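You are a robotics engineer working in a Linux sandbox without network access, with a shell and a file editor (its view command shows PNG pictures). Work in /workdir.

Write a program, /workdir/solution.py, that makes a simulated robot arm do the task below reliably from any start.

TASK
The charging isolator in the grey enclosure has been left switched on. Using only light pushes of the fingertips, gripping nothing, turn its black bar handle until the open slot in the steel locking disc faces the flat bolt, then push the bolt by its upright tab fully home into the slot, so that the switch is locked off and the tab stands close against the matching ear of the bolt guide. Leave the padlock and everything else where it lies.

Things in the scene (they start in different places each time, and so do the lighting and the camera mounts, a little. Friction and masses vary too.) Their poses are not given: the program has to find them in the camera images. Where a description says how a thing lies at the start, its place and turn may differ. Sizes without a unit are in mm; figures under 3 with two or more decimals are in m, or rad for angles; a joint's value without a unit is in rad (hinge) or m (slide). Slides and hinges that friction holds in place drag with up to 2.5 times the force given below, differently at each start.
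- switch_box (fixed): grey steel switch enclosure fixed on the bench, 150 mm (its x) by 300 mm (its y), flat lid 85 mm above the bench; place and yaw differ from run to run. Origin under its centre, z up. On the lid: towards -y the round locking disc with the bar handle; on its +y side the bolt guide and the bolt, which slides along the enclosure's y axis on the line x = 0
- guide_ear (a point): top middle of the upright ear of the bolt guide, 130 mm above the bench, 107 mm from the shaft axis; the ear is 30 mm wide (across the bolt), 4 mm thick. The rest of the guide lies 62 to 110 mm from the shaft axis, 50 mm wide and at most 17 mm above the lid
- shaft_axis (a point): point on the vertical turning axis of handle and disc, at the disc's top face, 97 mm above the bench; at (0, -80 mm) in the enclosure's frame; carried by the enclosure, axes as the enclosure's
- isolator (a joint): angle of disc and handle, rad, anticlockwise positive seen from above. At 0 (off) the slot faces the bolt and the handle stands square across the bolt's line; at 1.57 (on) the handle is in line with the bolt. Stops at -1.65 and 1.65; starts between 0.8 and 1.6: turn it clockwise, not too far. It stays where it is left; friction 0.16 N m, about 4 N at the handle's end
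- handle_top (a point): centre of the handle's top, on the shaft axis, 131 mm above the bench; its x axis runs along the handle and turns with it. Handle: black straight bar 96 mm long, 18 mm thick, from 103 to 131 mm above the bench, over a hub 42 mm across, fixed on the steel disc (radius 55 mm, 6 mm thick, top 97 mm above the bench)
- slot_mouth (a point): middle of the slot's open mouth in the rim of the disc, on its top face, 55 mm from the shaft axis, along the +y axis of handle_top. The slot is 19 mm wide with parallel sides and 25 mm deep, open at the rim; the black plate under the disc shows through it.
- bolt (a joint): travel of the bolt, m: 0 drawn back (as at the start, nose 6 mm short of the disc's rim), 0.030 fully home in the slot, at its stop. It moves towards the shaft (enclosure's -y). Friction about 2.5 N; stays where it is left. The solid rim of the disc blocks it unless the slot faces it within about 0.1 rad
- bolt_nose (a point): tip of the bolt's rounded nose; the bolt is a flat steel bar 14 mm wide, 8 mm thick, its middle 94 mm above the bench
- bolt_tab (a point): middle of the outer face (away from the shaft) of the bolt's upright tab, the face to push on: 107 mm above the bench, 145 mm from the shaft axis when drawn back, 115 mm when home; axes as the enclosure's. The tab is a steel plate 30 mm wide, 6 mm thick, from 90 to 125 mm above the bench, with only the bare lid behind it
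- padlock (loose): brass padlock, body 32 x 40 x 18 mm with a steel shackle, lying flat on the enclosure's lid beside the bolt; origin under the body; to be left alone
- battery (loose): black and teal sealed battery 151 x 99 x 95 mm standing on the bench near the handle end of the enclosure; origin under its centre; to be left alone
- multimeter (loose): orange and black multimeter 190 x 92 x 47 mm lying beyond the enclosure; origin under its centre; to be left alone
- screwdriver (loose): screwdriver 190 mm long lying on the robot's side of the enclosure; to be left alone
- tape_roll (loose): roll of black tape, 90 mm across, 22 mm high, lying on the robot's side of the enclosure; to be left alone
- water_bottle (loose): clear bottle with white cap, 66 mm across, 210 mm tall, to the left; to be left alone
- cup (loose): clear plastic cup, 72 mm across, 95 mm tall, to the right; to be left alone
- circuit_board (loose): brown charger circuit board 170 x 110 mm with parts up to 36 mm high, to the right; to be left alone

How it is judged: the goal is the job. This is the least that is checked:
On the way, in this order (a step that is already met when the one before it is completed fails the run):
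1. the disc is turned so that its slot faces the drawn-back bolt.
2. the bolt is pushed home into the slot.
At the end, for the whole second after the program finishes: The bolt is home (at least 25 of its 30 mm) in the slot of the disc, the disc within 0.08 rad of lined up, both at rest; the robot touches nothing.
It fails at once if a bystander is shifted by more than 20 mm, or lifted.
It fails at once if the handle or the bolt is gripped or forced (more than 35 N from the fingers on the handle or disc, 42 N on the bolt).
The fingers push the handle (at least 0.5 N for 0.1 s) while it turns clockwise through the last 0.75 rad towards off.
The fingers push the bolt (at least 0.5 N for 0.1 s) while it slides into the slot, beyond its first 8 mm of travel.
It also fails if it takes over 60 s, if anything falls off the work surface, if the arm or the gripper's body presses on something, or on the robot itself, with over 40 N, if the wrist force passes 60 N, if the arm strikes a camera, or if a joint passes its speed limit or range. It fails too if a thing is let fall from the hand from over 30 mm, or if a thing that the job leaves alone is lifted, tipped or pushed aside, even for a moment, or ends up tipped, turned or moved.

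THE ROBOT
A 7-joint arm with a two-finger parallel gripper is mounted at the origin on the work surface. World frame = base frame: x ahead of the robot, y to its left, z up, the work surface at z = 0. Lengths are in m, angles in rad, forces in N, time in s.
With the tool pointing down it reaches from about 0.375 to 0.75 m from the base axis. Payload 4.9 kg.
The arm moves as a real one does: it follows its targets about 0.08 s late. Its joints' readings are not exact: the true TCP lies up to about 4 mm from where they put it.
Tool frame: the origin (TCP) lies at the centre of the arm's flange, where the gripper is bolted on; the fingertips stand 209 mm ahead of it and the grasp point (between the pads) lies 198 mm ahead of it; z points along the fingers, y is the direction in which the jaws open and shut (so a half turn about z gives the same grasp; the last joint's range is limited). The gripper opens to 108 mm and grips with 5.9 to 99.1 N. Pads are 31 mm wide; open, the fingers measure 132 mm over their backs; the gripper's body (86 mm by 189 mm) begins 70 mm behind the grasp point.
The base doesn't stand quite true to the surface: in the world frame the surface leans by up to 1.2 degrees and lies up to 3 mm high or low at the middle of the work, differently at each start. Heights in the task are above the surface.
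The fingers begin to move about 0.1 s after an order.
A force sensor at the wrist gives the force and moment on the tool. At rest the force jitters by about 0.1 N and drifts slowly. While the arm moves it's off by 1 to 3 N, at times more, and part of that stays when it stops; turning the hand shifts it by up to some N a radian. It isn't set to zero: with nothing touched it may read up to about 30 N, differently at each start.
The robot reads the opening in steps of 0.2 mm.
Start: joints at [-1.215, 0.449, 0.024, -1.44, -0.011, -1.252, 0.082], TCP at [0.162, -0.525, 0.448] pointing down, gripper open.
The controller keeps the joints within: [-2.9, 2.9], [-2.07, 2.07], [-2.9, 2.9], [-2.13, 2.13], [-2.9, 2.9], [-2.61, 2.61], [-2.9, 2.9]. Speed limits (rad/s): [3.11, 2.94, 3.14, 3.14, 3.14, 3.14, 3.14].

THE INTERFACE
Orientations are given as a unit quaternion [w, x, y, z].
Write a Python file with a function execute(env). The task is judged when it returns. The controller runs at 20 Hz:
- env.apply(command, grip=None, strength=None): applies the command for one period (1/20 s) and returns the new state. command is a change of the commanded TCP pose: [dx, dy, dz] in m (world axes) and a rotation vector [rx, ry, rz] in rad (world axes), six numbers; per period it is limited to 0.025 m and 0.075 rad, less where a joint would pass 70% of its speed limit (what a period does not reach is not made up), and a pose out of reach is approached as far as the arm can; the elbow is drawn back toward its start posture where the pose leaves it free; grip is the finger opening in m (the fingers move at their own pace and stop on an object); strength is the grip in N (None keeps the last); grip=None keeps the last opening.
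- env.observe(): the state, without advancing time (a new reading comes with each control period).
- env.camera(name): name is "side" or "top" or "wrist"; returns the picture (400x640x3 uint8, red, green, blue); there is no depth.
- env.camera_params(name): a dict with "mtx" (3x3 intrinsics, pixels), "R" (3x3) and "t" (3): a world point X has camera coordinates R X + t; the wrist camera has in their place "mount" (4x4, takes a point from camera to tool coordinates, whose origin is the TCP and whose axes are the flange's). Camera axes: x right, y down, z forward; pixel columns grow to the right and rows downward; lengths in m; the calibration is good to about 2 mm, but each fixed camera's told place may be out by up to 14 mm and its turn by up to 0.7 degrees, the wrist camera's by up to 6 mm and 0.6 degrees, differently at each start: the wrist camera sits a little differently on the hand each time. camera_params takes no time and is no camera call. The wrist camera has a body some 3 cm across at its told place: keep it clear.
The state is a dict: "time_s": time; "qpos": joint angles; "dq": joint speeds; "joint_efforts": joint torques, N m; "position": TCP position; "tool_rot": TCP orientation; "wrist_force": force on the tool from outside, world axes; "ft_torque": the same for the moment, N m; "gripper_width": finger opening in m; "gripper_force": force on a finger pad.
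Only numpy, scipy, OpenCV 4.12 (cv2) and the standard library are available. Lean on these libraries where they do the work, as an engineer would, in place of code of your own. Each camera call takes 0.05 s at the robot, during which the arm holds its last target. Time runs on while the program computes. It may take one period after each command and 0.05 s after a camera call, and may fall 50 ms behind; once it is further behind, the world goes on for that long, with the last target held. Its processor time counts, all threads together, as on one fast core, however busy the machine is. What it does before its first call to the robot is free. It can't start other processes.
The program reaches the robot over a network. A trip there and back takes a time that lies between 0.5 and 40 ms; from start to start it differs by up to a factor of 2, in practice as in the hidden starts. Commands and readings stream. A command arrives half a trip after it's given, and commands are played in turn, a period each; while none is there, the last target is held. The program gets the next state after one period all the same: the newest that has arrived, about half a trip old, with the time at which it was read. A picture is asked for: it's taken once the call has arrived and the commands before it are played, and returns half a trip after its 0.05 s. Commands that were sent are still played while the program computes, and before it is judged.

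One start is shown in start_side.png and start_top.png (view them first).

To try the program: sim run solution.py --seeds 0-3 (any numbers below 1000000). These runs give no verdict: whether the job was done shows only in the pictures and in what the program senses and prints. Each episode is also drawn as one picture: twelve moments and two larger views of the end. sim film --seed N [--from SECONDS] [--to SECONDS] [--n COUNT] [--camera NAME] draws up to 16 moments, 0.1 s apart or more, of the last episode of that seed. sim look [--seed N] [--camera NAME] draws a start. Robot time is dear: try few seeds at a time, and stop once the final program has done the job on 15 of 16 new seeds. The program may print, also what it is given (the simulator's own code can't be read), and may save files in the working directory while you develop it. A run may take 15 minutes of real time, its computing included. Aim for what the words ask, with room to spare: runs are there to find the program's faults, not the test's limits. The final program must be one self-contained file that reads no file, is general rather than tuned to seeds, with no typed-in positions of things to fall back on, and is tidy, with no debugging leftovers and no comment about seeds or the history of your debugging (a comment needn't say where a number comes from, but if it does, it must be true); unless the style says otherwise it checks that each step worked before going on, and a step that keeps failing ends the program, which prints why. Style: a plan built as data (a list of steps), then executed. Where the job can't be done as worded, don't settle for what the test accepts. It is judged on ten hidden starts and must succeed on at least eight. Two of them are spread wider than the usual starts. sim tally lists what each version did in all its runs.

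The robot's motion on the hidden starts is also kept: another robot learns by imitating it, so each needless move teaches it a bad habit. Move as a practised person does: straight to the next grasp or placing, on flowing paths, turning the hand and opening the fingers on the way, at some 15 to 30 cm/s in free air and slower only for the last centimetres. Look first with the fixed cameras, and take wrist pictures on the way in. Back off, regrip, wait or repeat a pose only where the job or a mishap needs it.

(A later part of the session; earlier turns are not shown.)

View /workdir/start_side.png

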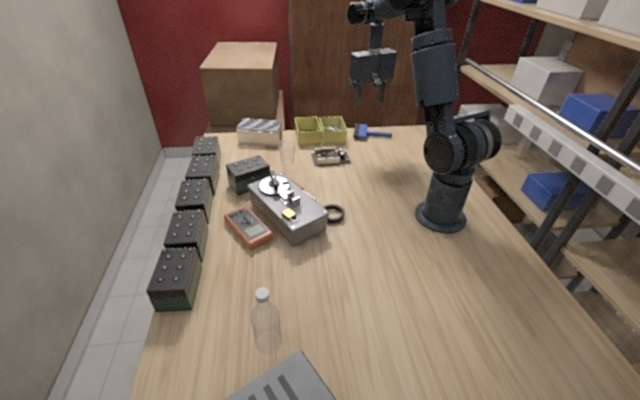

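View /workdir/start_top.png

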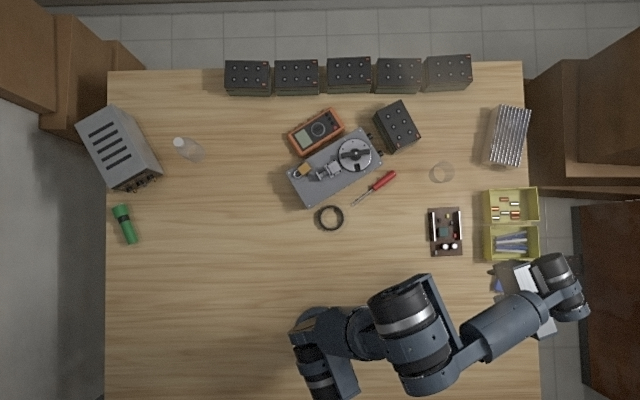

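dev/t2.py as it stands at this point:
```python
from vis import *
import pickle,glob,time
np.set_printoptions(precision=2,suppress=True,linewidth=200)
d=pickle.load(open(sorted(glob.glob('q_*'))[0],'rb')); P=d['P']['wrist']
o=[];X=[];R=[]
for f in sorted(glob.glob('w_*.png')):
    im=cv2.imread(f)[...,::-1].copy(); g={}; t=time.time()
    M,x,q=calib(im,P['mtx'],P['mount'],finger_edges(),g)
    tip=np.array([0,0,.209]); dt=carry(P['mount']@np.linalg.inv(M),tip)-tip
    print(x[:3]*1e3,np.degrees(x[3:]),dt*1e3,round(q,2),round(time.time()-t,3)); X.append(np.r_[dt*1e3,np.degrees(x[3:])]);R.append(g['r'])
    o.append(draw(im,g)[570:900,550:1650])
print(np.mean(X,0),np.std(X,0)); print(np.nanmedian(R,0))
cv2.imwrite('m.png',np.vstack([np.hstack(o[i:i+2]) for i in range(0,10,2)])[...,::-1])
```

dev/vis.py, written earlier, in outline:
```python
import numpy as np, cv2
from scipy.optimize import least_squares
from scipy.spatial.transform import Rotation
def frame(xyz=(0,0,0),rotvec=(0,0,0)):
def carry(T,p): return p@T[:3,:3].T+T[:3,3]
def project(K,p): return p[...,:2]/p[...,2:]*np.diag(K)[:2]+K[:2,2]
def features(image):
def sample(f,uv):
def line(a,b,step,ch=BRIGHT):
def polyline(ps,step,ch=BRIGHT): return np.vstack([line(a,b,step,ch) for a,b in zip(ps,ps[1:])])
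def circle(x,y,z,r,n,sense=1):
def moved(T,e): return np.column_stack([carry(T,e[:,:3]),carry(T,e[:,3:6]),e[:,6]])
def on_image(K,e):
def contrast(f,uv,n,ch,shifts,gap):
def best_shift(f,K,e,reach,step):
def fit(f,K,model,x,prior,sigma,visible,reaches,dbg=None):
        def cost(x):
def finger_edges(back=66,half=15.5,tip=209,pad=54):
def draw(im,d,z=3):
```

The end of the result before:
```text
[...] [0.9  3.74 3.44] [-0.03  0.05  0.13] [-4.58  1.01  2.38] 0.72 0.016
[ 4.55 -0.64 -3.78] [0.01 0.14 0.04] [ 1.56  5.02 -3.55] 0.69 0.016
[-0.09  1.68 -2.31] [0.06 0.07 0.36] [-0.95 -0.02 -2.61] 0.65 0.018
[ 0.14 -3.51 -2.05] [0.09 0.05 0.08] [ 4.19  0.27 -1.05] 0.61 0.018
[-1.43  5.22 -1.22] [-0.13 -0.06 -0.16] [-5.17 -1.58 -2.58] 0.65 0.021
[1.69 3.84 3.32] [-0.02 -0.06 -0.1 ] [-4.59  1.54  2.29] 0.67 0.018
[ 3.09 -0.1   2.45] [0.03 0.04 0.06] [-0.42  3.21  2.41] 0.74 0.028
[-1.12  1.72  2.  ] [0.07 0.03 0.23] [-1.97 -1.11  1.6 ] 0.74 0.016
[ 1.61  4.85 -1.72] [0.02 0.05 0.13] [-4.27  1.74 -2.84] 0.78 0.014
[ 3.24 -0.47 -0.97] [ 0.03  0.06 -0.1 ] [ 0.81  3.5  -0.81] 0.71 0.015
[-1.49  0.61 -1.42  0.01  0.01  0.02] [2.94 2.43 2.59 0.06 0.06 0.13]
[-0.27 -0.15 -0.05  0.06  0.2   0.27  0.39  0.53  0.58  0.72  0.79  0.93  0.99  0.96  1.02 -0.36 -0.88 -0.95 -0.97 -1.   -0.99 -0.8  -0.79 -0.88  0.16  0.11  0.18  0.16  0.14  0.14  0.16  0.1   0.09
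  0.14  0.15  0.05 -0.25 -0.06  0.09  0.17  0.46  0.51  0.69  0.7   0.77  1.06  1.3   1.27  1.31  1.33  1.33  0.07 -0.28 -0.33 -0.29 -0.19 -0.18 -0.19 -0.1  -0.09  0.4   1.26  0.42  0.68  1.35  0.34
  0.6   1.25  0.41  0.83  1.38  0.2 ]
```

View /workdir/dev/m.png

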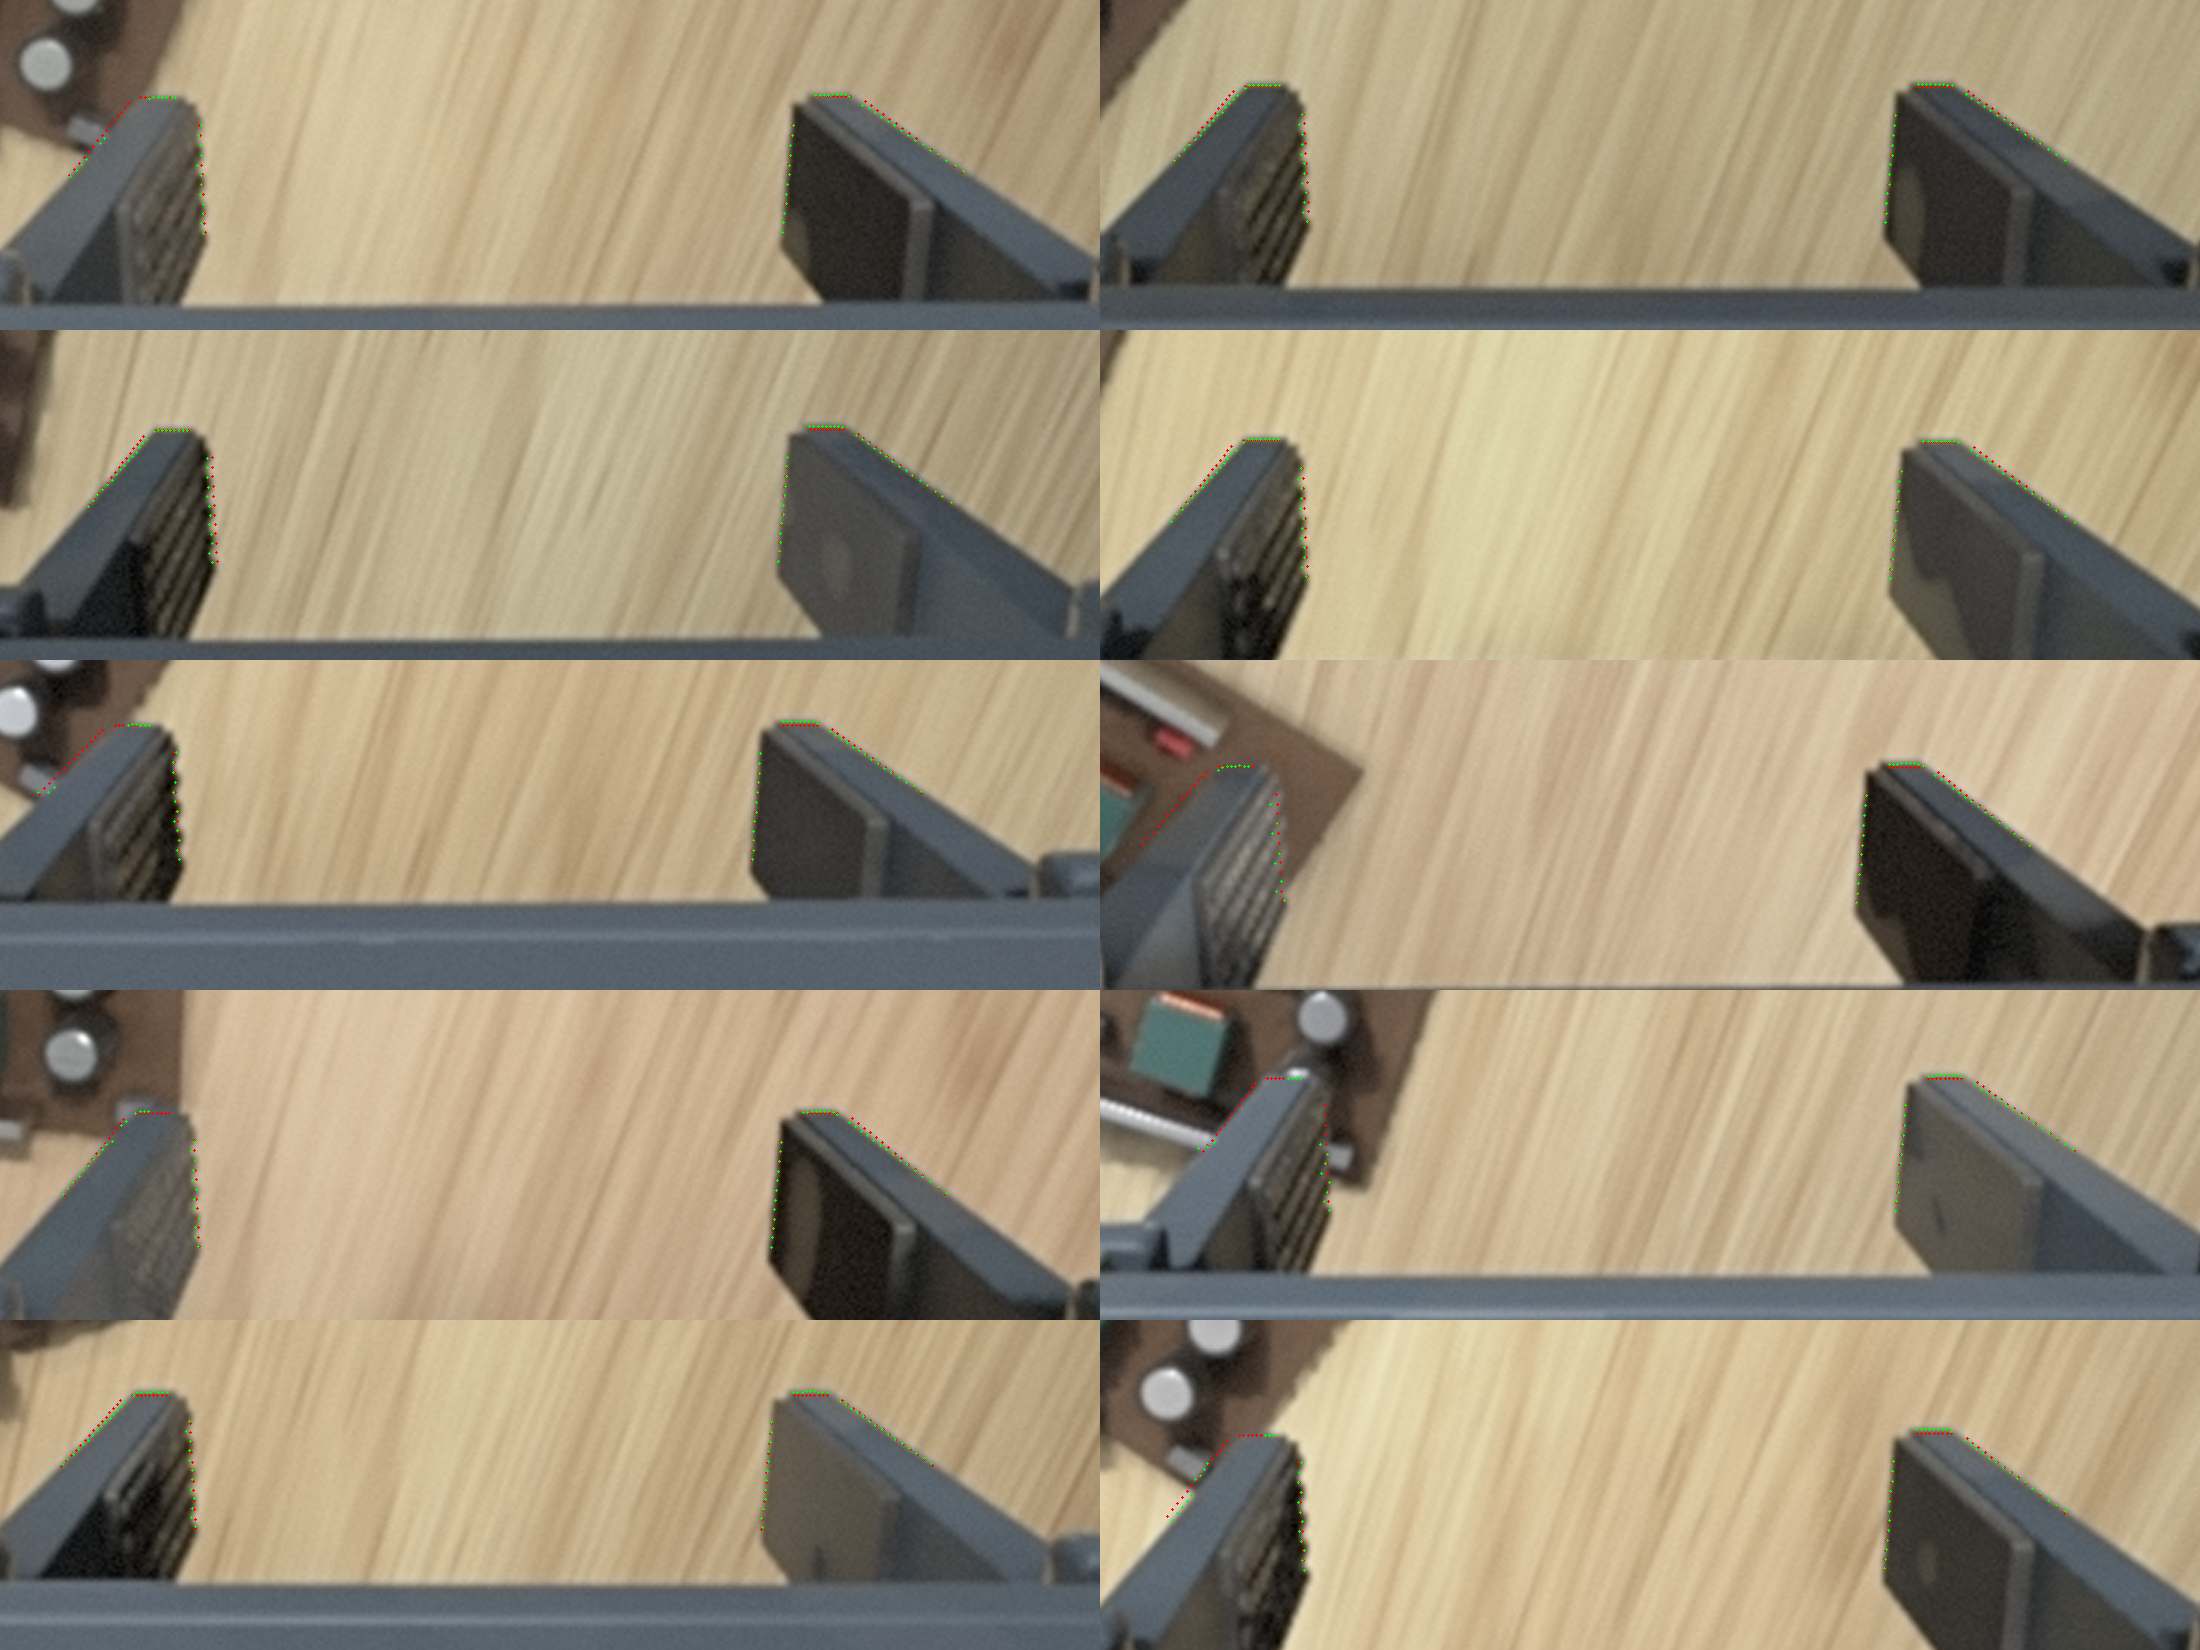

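```bash
cd /workdir/dev
cat >> vis.py <<'E'
def features(image):
    rgb=cv2.GaussianBlur(image.astype(np.float32),(0,0),.8)+20
    return np.dstack([(rgb[...,0]+rgb[...,1])/300, 2*np.log(rgb[...,2]/rgb[...,0])])
def flipped(e): return e[:,[3,4,5,0,1,2,6]]
def finger_edges(back=66,half=14.3,tip=209,pad=54,root=15):
    out=[]
    for s in (1,-1):
        o=[(root,s*back,165),(half,s*back,tip),(half,s*(pad+4),tip)]
        e=np.vstack([line(o[0],o[1],3),line(o[1],o[2],1.2),flipped(line(o[0],o[1],3,BLUE)),flipped(line(o[1],o[2],1.2,BLUE)),line((11,s*pad,tip-1),(-11,s*pad,tip-1),2)])
        out.append(flipped(e) if s>0 else e)
    return np.vstack(out)
def behind(eye,p,lo,hi):
    d=p-eye; d[np.abs(d)<1e-9]=1e-9
    a,b=(np.array(lo)*MM-eye)/d,(np.array(hi)*MM-eye)/d
    return np.minimum(a,b).max(1)<np.minimum(np.maximum(a,b).min(1),1)
LID=polyline([(75,-70,85),(75,230,85),(-75,230,85),(-75,-70,85),(75,-70,85)],6,BLUE)
RIM=circle(0,0,97,55,72); RIM=RIM[~((abs(RIM[:,0])<.011)&(RIM[:,1]>0))]
SLOT=polyline([(-9.5,53,97),(-9.5,30,97),(9.5,30,97),(9.5,53,97)][::-1],1.5)
HAND=[((-18,-16,120),(18,16,212)),((-50,-100,0),(45,100,130)),((-30,-60,120),(28,60,155))]
def handle_edges(eye):
    z=lambda out:103 if out else 130
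    a,b=z(eye[1]>.009),z(eye[1]<-.009)
    return np.vstack([line((-45,9,a),(-23,9,a),2),line((23,9,a),(45,9,a),2),line((45,-9,b),(23,-9,b),2),line((-23,-9,b),(-45,-9,b),2)])
def turn(a): return frame(rotvec=(0,0,a))
def locate(im,K,mount,tool,box,ang,search,dbg=None):
    f=features(im); cam=np.linalg.inv(tool@mount)@box
    def seen(p):
        p=carry(mount,p); return ~np.any([behind(mount[:3,3],p,*b) for b in HAND],0)
    if search:
        e=np.vstack([LID,RIM]); best=(-1,)
        for yaw in (-.06,0,.06):
            c=cam@turn(yaw); ee=moved(c,e); ee=ee[seen(ee[:,:3])]
            s,sh=best_shift(f,K,ee[::2],42,3.)
            if s>best[0]: best=(s,frame(np.r_[sh/K[0,0]*c[2,3]*.75,0])@c)
        cam=best[1]
    eye=np.linalg.inv(cam)[:3,3]
    disc=lambda a:np.vstack([RIM,SLOT,handle_edges(carry(turn(-a),eye))])
    def score(a):
        e=moved(cam@turn(a),disc(a)[len(RIM):]); uv,n=on_image(K,e)
        return (np.clip(contrast(f,uv,n,e[:,6],np.zeros((1,1,2)),3 if search else 1.5)[:,0],-.3,.3)*seen(e[:,:3])).sum()
    ang=max(np.arange(.5,1.8,.04) if search else ang+np.arange(-.3,.3,.03),key=score)
    D=disc(ang); piv=frame((0,0,.097))
    pose=lambda x:cam@piv@frame(x[:3],x[3:6])@frame((0,0,-.097))
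    model=lambda x:moved(pose(x),np.vstack([LID,moved(turn(x[6]),D)]))
    def vis(x,p):
        inv=np.linalg.inv(pose(x)@turn(x[6])); q=carry(inv,p)
        return seen(p)&((q[:,2]>.1)|~behind(inv[:3,3],q,(-50,-11,103),(50,11,132)))
    x0=np.r_[np.zeros(6),ang]
    x,keep,good=fit(f,K,model,x0,x0,np.r_[[.01]*3,.004,.004,.05,.2],vis,(8,5,3,2),dbg)
    return tool@mount@pose(x),x[6],good.sum()/keep.sum()
def tool_of(s):
    T=np.eye(4);T[:3,:3]=Rotation.from_quat(s['tool_rot'],scalar_first=True).as_matrix();T[:3,3]=s['position'];return T
E
python3 t2.py | tail -7
cat > t3.py <<'E'
from vis import *
import pickle,glob,time
np.set_printoptions(precision=2,suppress=True,linewidth=200)
o=[]
for f in sorted(glob.glob('q_*')):
    d=pickle.load(open(f,'rb')); P=d['P']['wrist']; K=P['mtx']
    M,x,q=calib(d['log'][0][1],K,P['mount'],finger_edges()); print(x*1e3,q)
    box=frame(np.r_[d['c'],0],(0,0,d['yaw']))@frame((0,-.08,0)); a=0
    for i,(s,im) in enumerate(d['log'][1:]):
        g={};t=time.time()
        box,a,q=locate(im,K,M,tool_of(s),box,a,i==0,g)
        print(carry(box,np.array([0,0,.097]))*1e3,np.degrees(Rotation.from_matrix(box[:3,:3]).as_euler('ZYX')),round(a,3),round(q,2),round(time.time()-t,3))
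        if i in(0,2): o.append(draw(im,g)[60:900,0:1250])
cv2.imwrite('m.png',np.vstack([np.hstack(o[i:i+2]) for i in range(0,6,2)])[...,::-1])
E
python3 t3.py
```

View /workdir/dev/m.png

```text
[ 1.73  3.99 -1.41] [-0.08  0.02  0.08] [-3.83  1.75 -2.44] 0.58 0.018
[ 3.13 -0.97 -0.88] [ 0.03  0.04 -0.21] [ 1.31  3.35 -0.58] 0.65 0.016
[-0.95  0.73 -0.51  0.01 -0.01 -0.03] [2.98 2.29 2.42 0.07 0.06 0.16]
[-0.41 -0.32 -0.25 -0.26 -0.25 -0.16 -0.12 -0.12 -0.06 -0.04  0.    0.05  0.06  0.1   0.11 -0.81 -1.49 -1.49 -1.49 -1.49 -1.48 -1.48 -1.07 -1.06 -1.09 -1.08 -1.08 -1.09 -1.08 -1.08 -1.07 -1.08 -1.08
 -1.06 -1.24 -1.28 -1.42 -1.   -0.17  0.2   0.37  0.4   0.33 -0.17  0.16  0.03  0.13  0.17  0.09  0.05  0.11  0.05  0.04  0.09  0.09 -0.64 -0.69 -0.39 -0.32 -0.18 -0.1  -0.08 -0.02  0.05  0.11  0.19
  0.39  0.39  0.5   0.56 -0.17 -1.47 -1.47 -1.44 -1.43 -1.43 -1.44 -0.44 -0.74 -0.97 -0.97 -1.   -1.01 -1.04 -1.01 -1.16 -1.01 -0.99 -0.96 -0.34 -0.54 -0.98 -0.81 -0.03  0.34  0.26  0.28  0.23 -0.11
  0.36  1.47  0.55  0.72  1.49  0.47  0.81  1.49  0.36  0.96  1.46]
[ 2.18 -3.6   0.35  0.57  0.05  1.01] 0.6181818181818182
[480.95 -69.35  95.39] [-6.23 -0.01  0.11] 0.784 0.83 0.043
[480.58 -69.31  92.07] [-6.32  0.04  0.09] 1.0 0.98 0.026
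[480.62 -70.14  92.33] [-6.4   0.08  0.09] 0.995 0.72 0.029
[478.95 -70.41  93.5 ] [-6.44  0.12  0.13] 0.858 0.95 0.027
[ 2.51  1.98 -3.19 -0.83  0.91 -3.5 ] 0.6727272727272727
[578.72 -59.8  100.16] [20.1   0.15  0.01] 1.684 0.76 0.042
[578.96 -59.46  95.81] [20.08  0.2   0.01] 1.4 0.87 0.039
[580.17 -60.5   92.06] [19.97  0.25  0.01] 1.463 0.67 0.031
[578.23 -61.2   96.77] [19.98  0.29  0.04] 1.64 0.85 0.035
[ 0.76 -1.6   3.17  1.25 -1.06 -1.9 ] 0.4818181818181818
[459.51 -70.95  95.75] [-37.35   0.16  -0.08] 1.26 0.76 0.041
[459.77 -71.53  95.85] [-37.33   0.21  -0.09] 1.228 0.85 0.027
[460.25 -71.73  96.93] [-37.43   0.28  -0.07] 1.182 0.73 0.03
[459.17 -72.88  96.42] [-37.27   0.33  -0.05] 1.125 0.76 0.028
```

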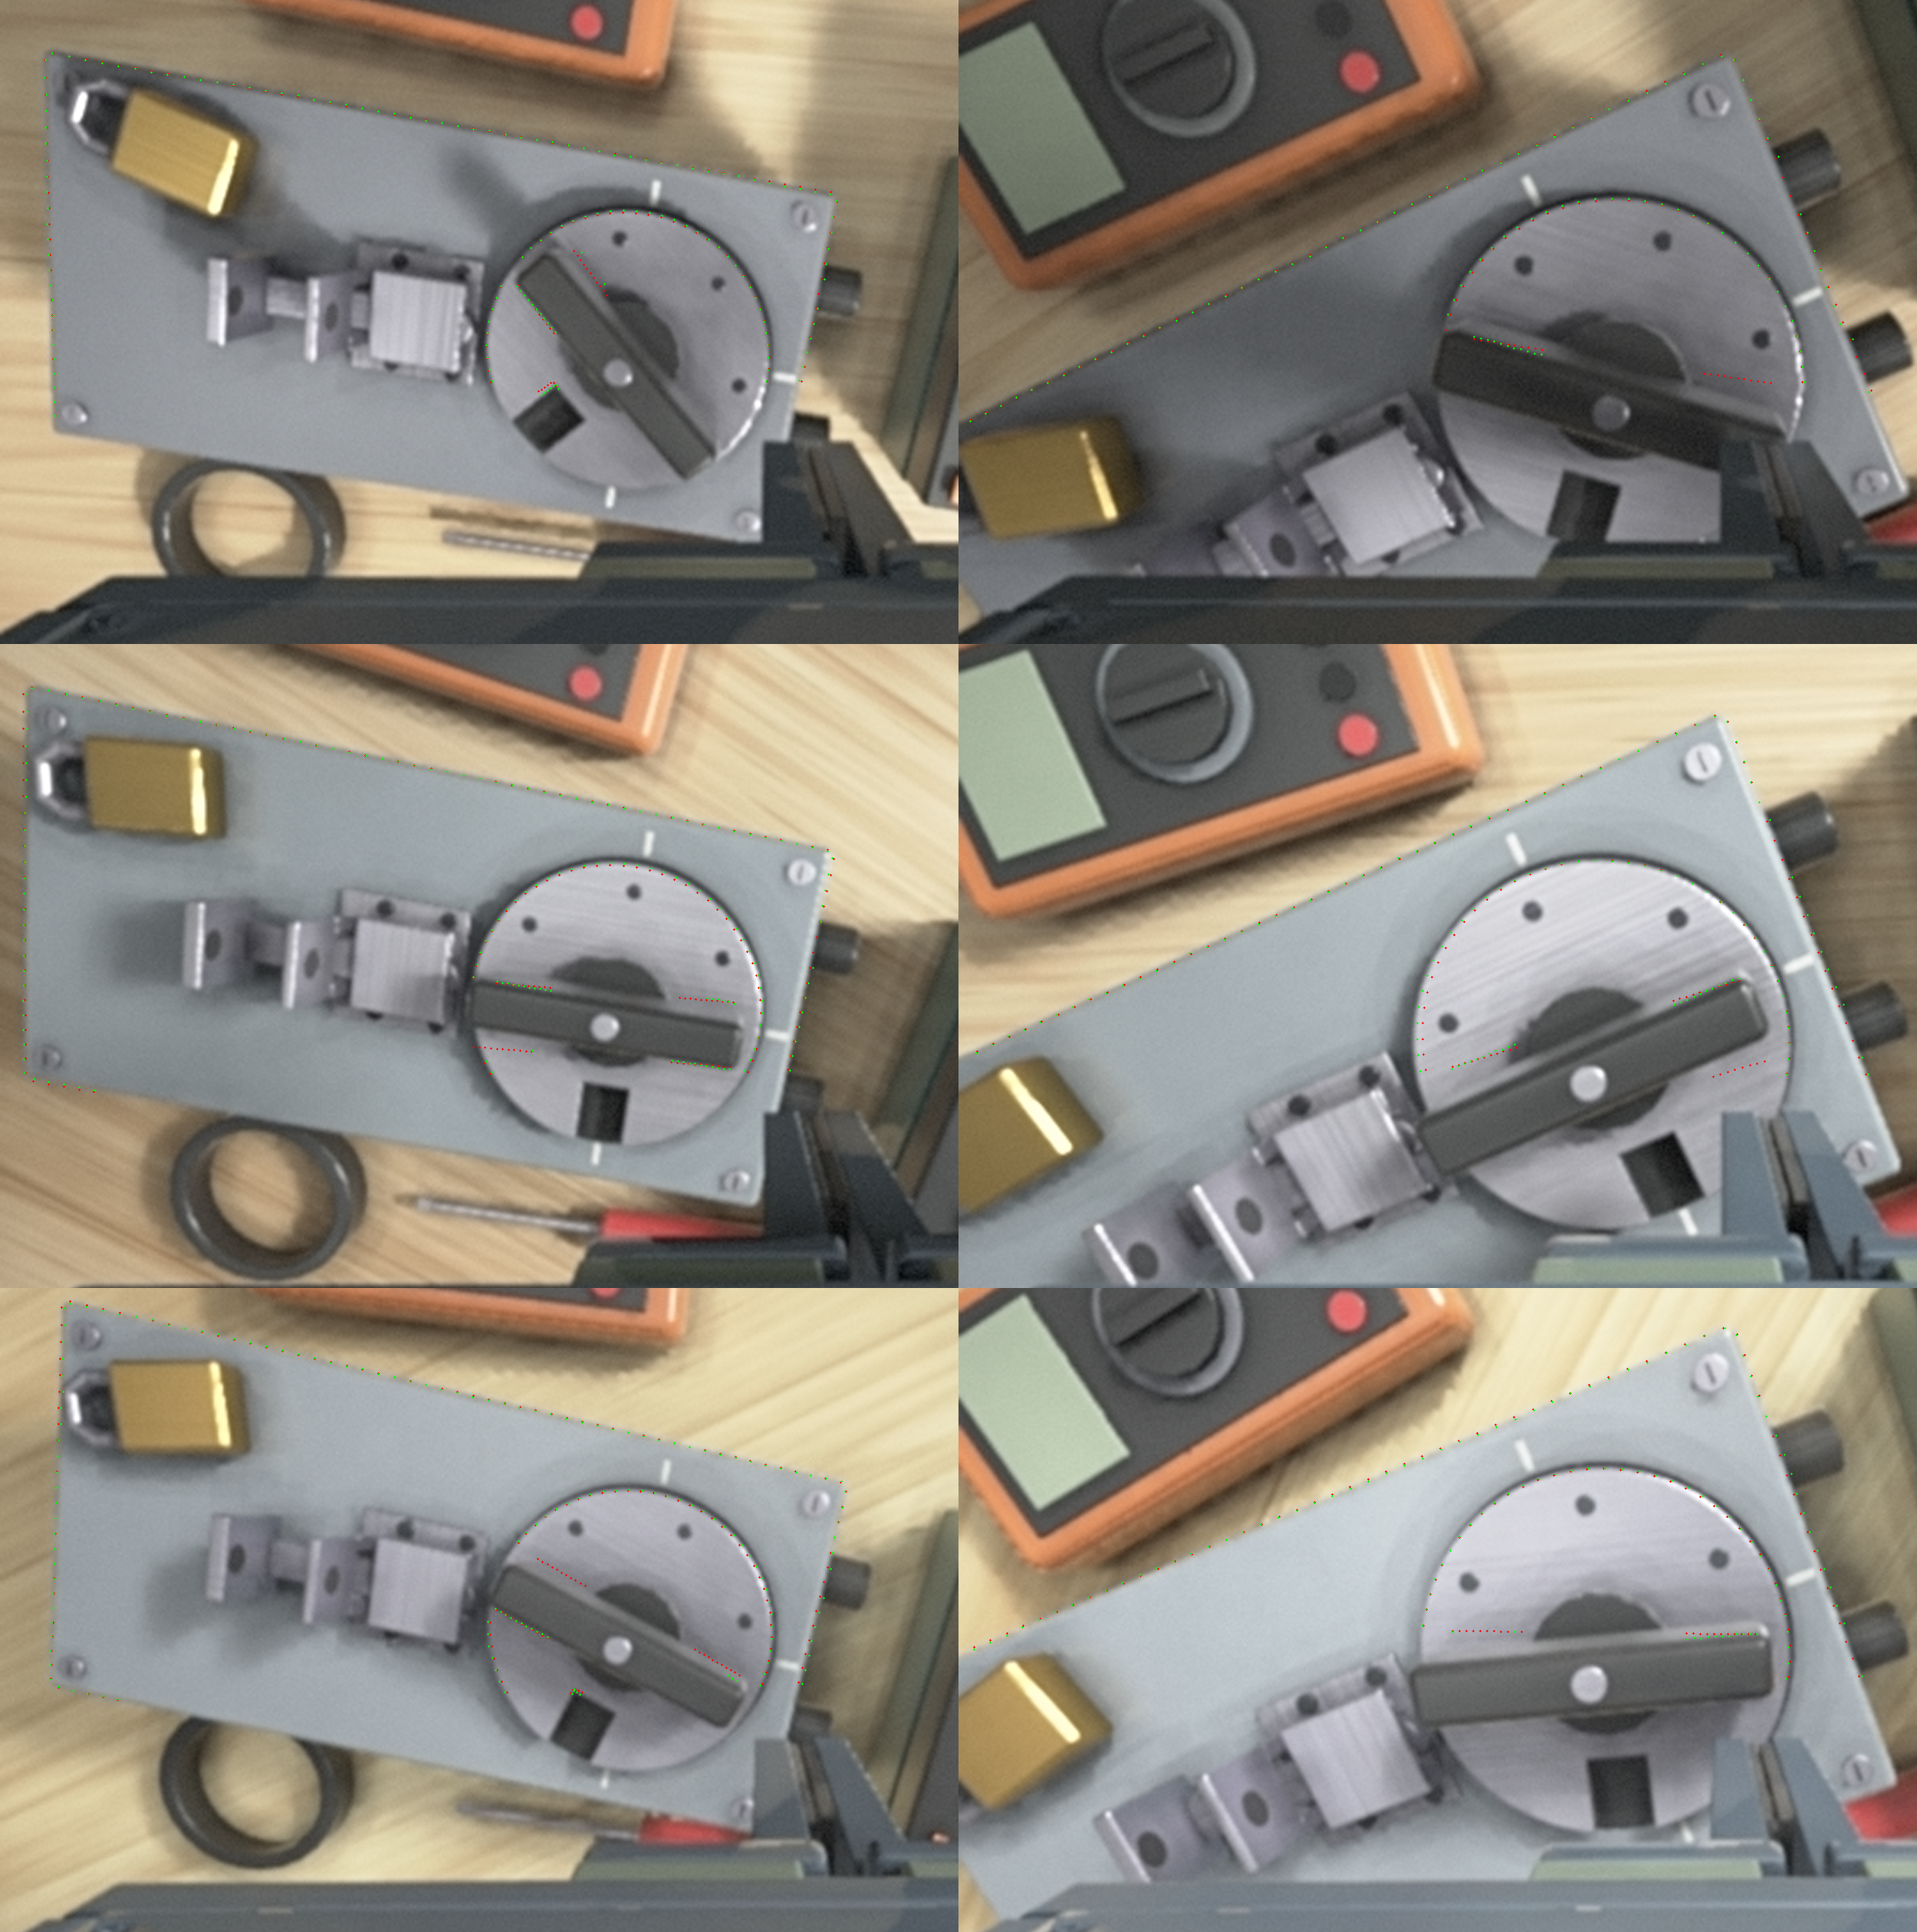

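```bash
cd /workdir/dev
python3 - <<'E'
s=open('vis.py').read()
s=s.replace("2*np.log(rgb[...,2]/rgb[...,0])])","(rgb[...,2]-rgb[...,0])/80])")
s=s.replace("((-50,-100,0),(45,100,130)),((-30,-60,120),(28,60,155))","((-45,-100,0),(45,100,76)),((-22,-50,70),(22,50,135))")
open('vis.py','w').write(s)
s=open('t3.py').read()
s=s.replace("if i in(0,2): o.append(draw(im,g)[60:900,0:1250])","""T=np.linalg.inv(tool_of(s)@M)@box@turn(a); H=K@np.column_stack([T[:3,0],T[:3,1],T[:3,2]*.097+T[:3,3]])@np.array([[.00025,0,-.06],[0,-.00025,.06],[0,0,1]])
        v=cv2.warpPerspective(im,H,(480,480),flags=cv2.INTER_CUBIC|cv2.WARP_INVERSE_MAP)
        v[::40,::4]=(255,0,0);v[::4,::40]=(255,0,0);o.append(v)""").replace("o[i:i+2]) for i in range(0,6,2)","o[i:i+4]) for i in range(0,12,4)")
open('t4.py','w').write(s)
E
python3 t2.py | tail -5; python3 t4.py
```

View /workdir/dev/m.png

```text
[-0.91  0.94  0.65 -0.05  0.06  0.06] [2.97 2.29 2.41 0.08 0.07 0.12]
[-0.24 -0.13 -0.11 -0.09 -0.03  0.01  0.07  0.11  0.14  0.15  0.16  0.24  0.25  0.27  0.3  -0.46 -1.14 -1.31 -1.31 -1.22 -1.14 -1.15  0.1   0.07  0.01 -0.04 -0.02 -0.08 -0.15 -0.21 -0.22 -0.21 -0.3
 -0.24 -0.36 -0.31 -0.39  0.17  0.86  1.09  1.11  1.12  1.12  1.12  0.29  0.2   0.28  0.25  0.34  0.26  0.26  0.25  0.22  0.25  0.25 -0.51 -0.43 -0.25 -0.13 -0.05  0.03  0.14  0.12  0.21  0.32  0.38
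  0.46  0.58  0.57  0.69  0.16 -0.2  -0.24 -0.23 -0.22 -0.19 -0.11  0.36  0.25  0.15  0.06  0.07 -0.02 -0.19 -0.25 -0.3  -0.36 -0.36 -0.38 -0.35 -0.5  -0.63 -0.31  0.05  0.14  0.13  0.19  0.17  0.02
  1.41  1.65  2.01  1.48  1.93  1.71  1.38  1.99  1.53  1.45  1.98]
[ 1.87 -3.87  0.53 -0.11  1.31  0.4 ] 0.7545454545454545
[481.32 -68.9   93.46] [-6.45 -0.05  0.64] 0.849 0.78 0.043
[480.7  -69.17  92.64] [-6.56  0.05  0.67] 0.811 0.87 0.027
[480.7  -69.95  93.6 ] [-6.57  0.17  0.75] 0.837 0.77 0.029
[478.81 -70.35  93.41] [-6.62  0.19  0.76] 0.873 0.86 0.03
[ 2.38  1.29 -2.81 -2.5   2.01 -1.23] 0.8272727272727273
[578.91 -58.91  97.81] [20.21  0.11  0.41] 1.606 0.78 0.049
[579.41 -59.63  98.38] [20.17  0.19  0.53] 1.542 0.92 0.026
[579.71 -60.15  98.45] [20.2   0.4   0.58] 1.592 0.72 0.034
[578.74 -60.97  97.37] [20.03  0.4   0.66] 1.613 0.91 0.035
[ 1.25 -1.86  4.38  1.22 -1.38 -0.84] 0.6181818181818182
[459.78 -70.82  97.28] [-37.23   0.34  -0.13] 1.276 0.85 0.037
[460.   -71.57  97.95] [-37.26   0.38  -0.2 ] 1.27 0.88 0.025
[460.53 -71.37  99.39] [-37.24   0.54  -0.15] 1.277 0.75 0.033
[460.   -72.53  99.03] [-37.19   0.63  -0.2 ] 1.301 0.85 0.025
```

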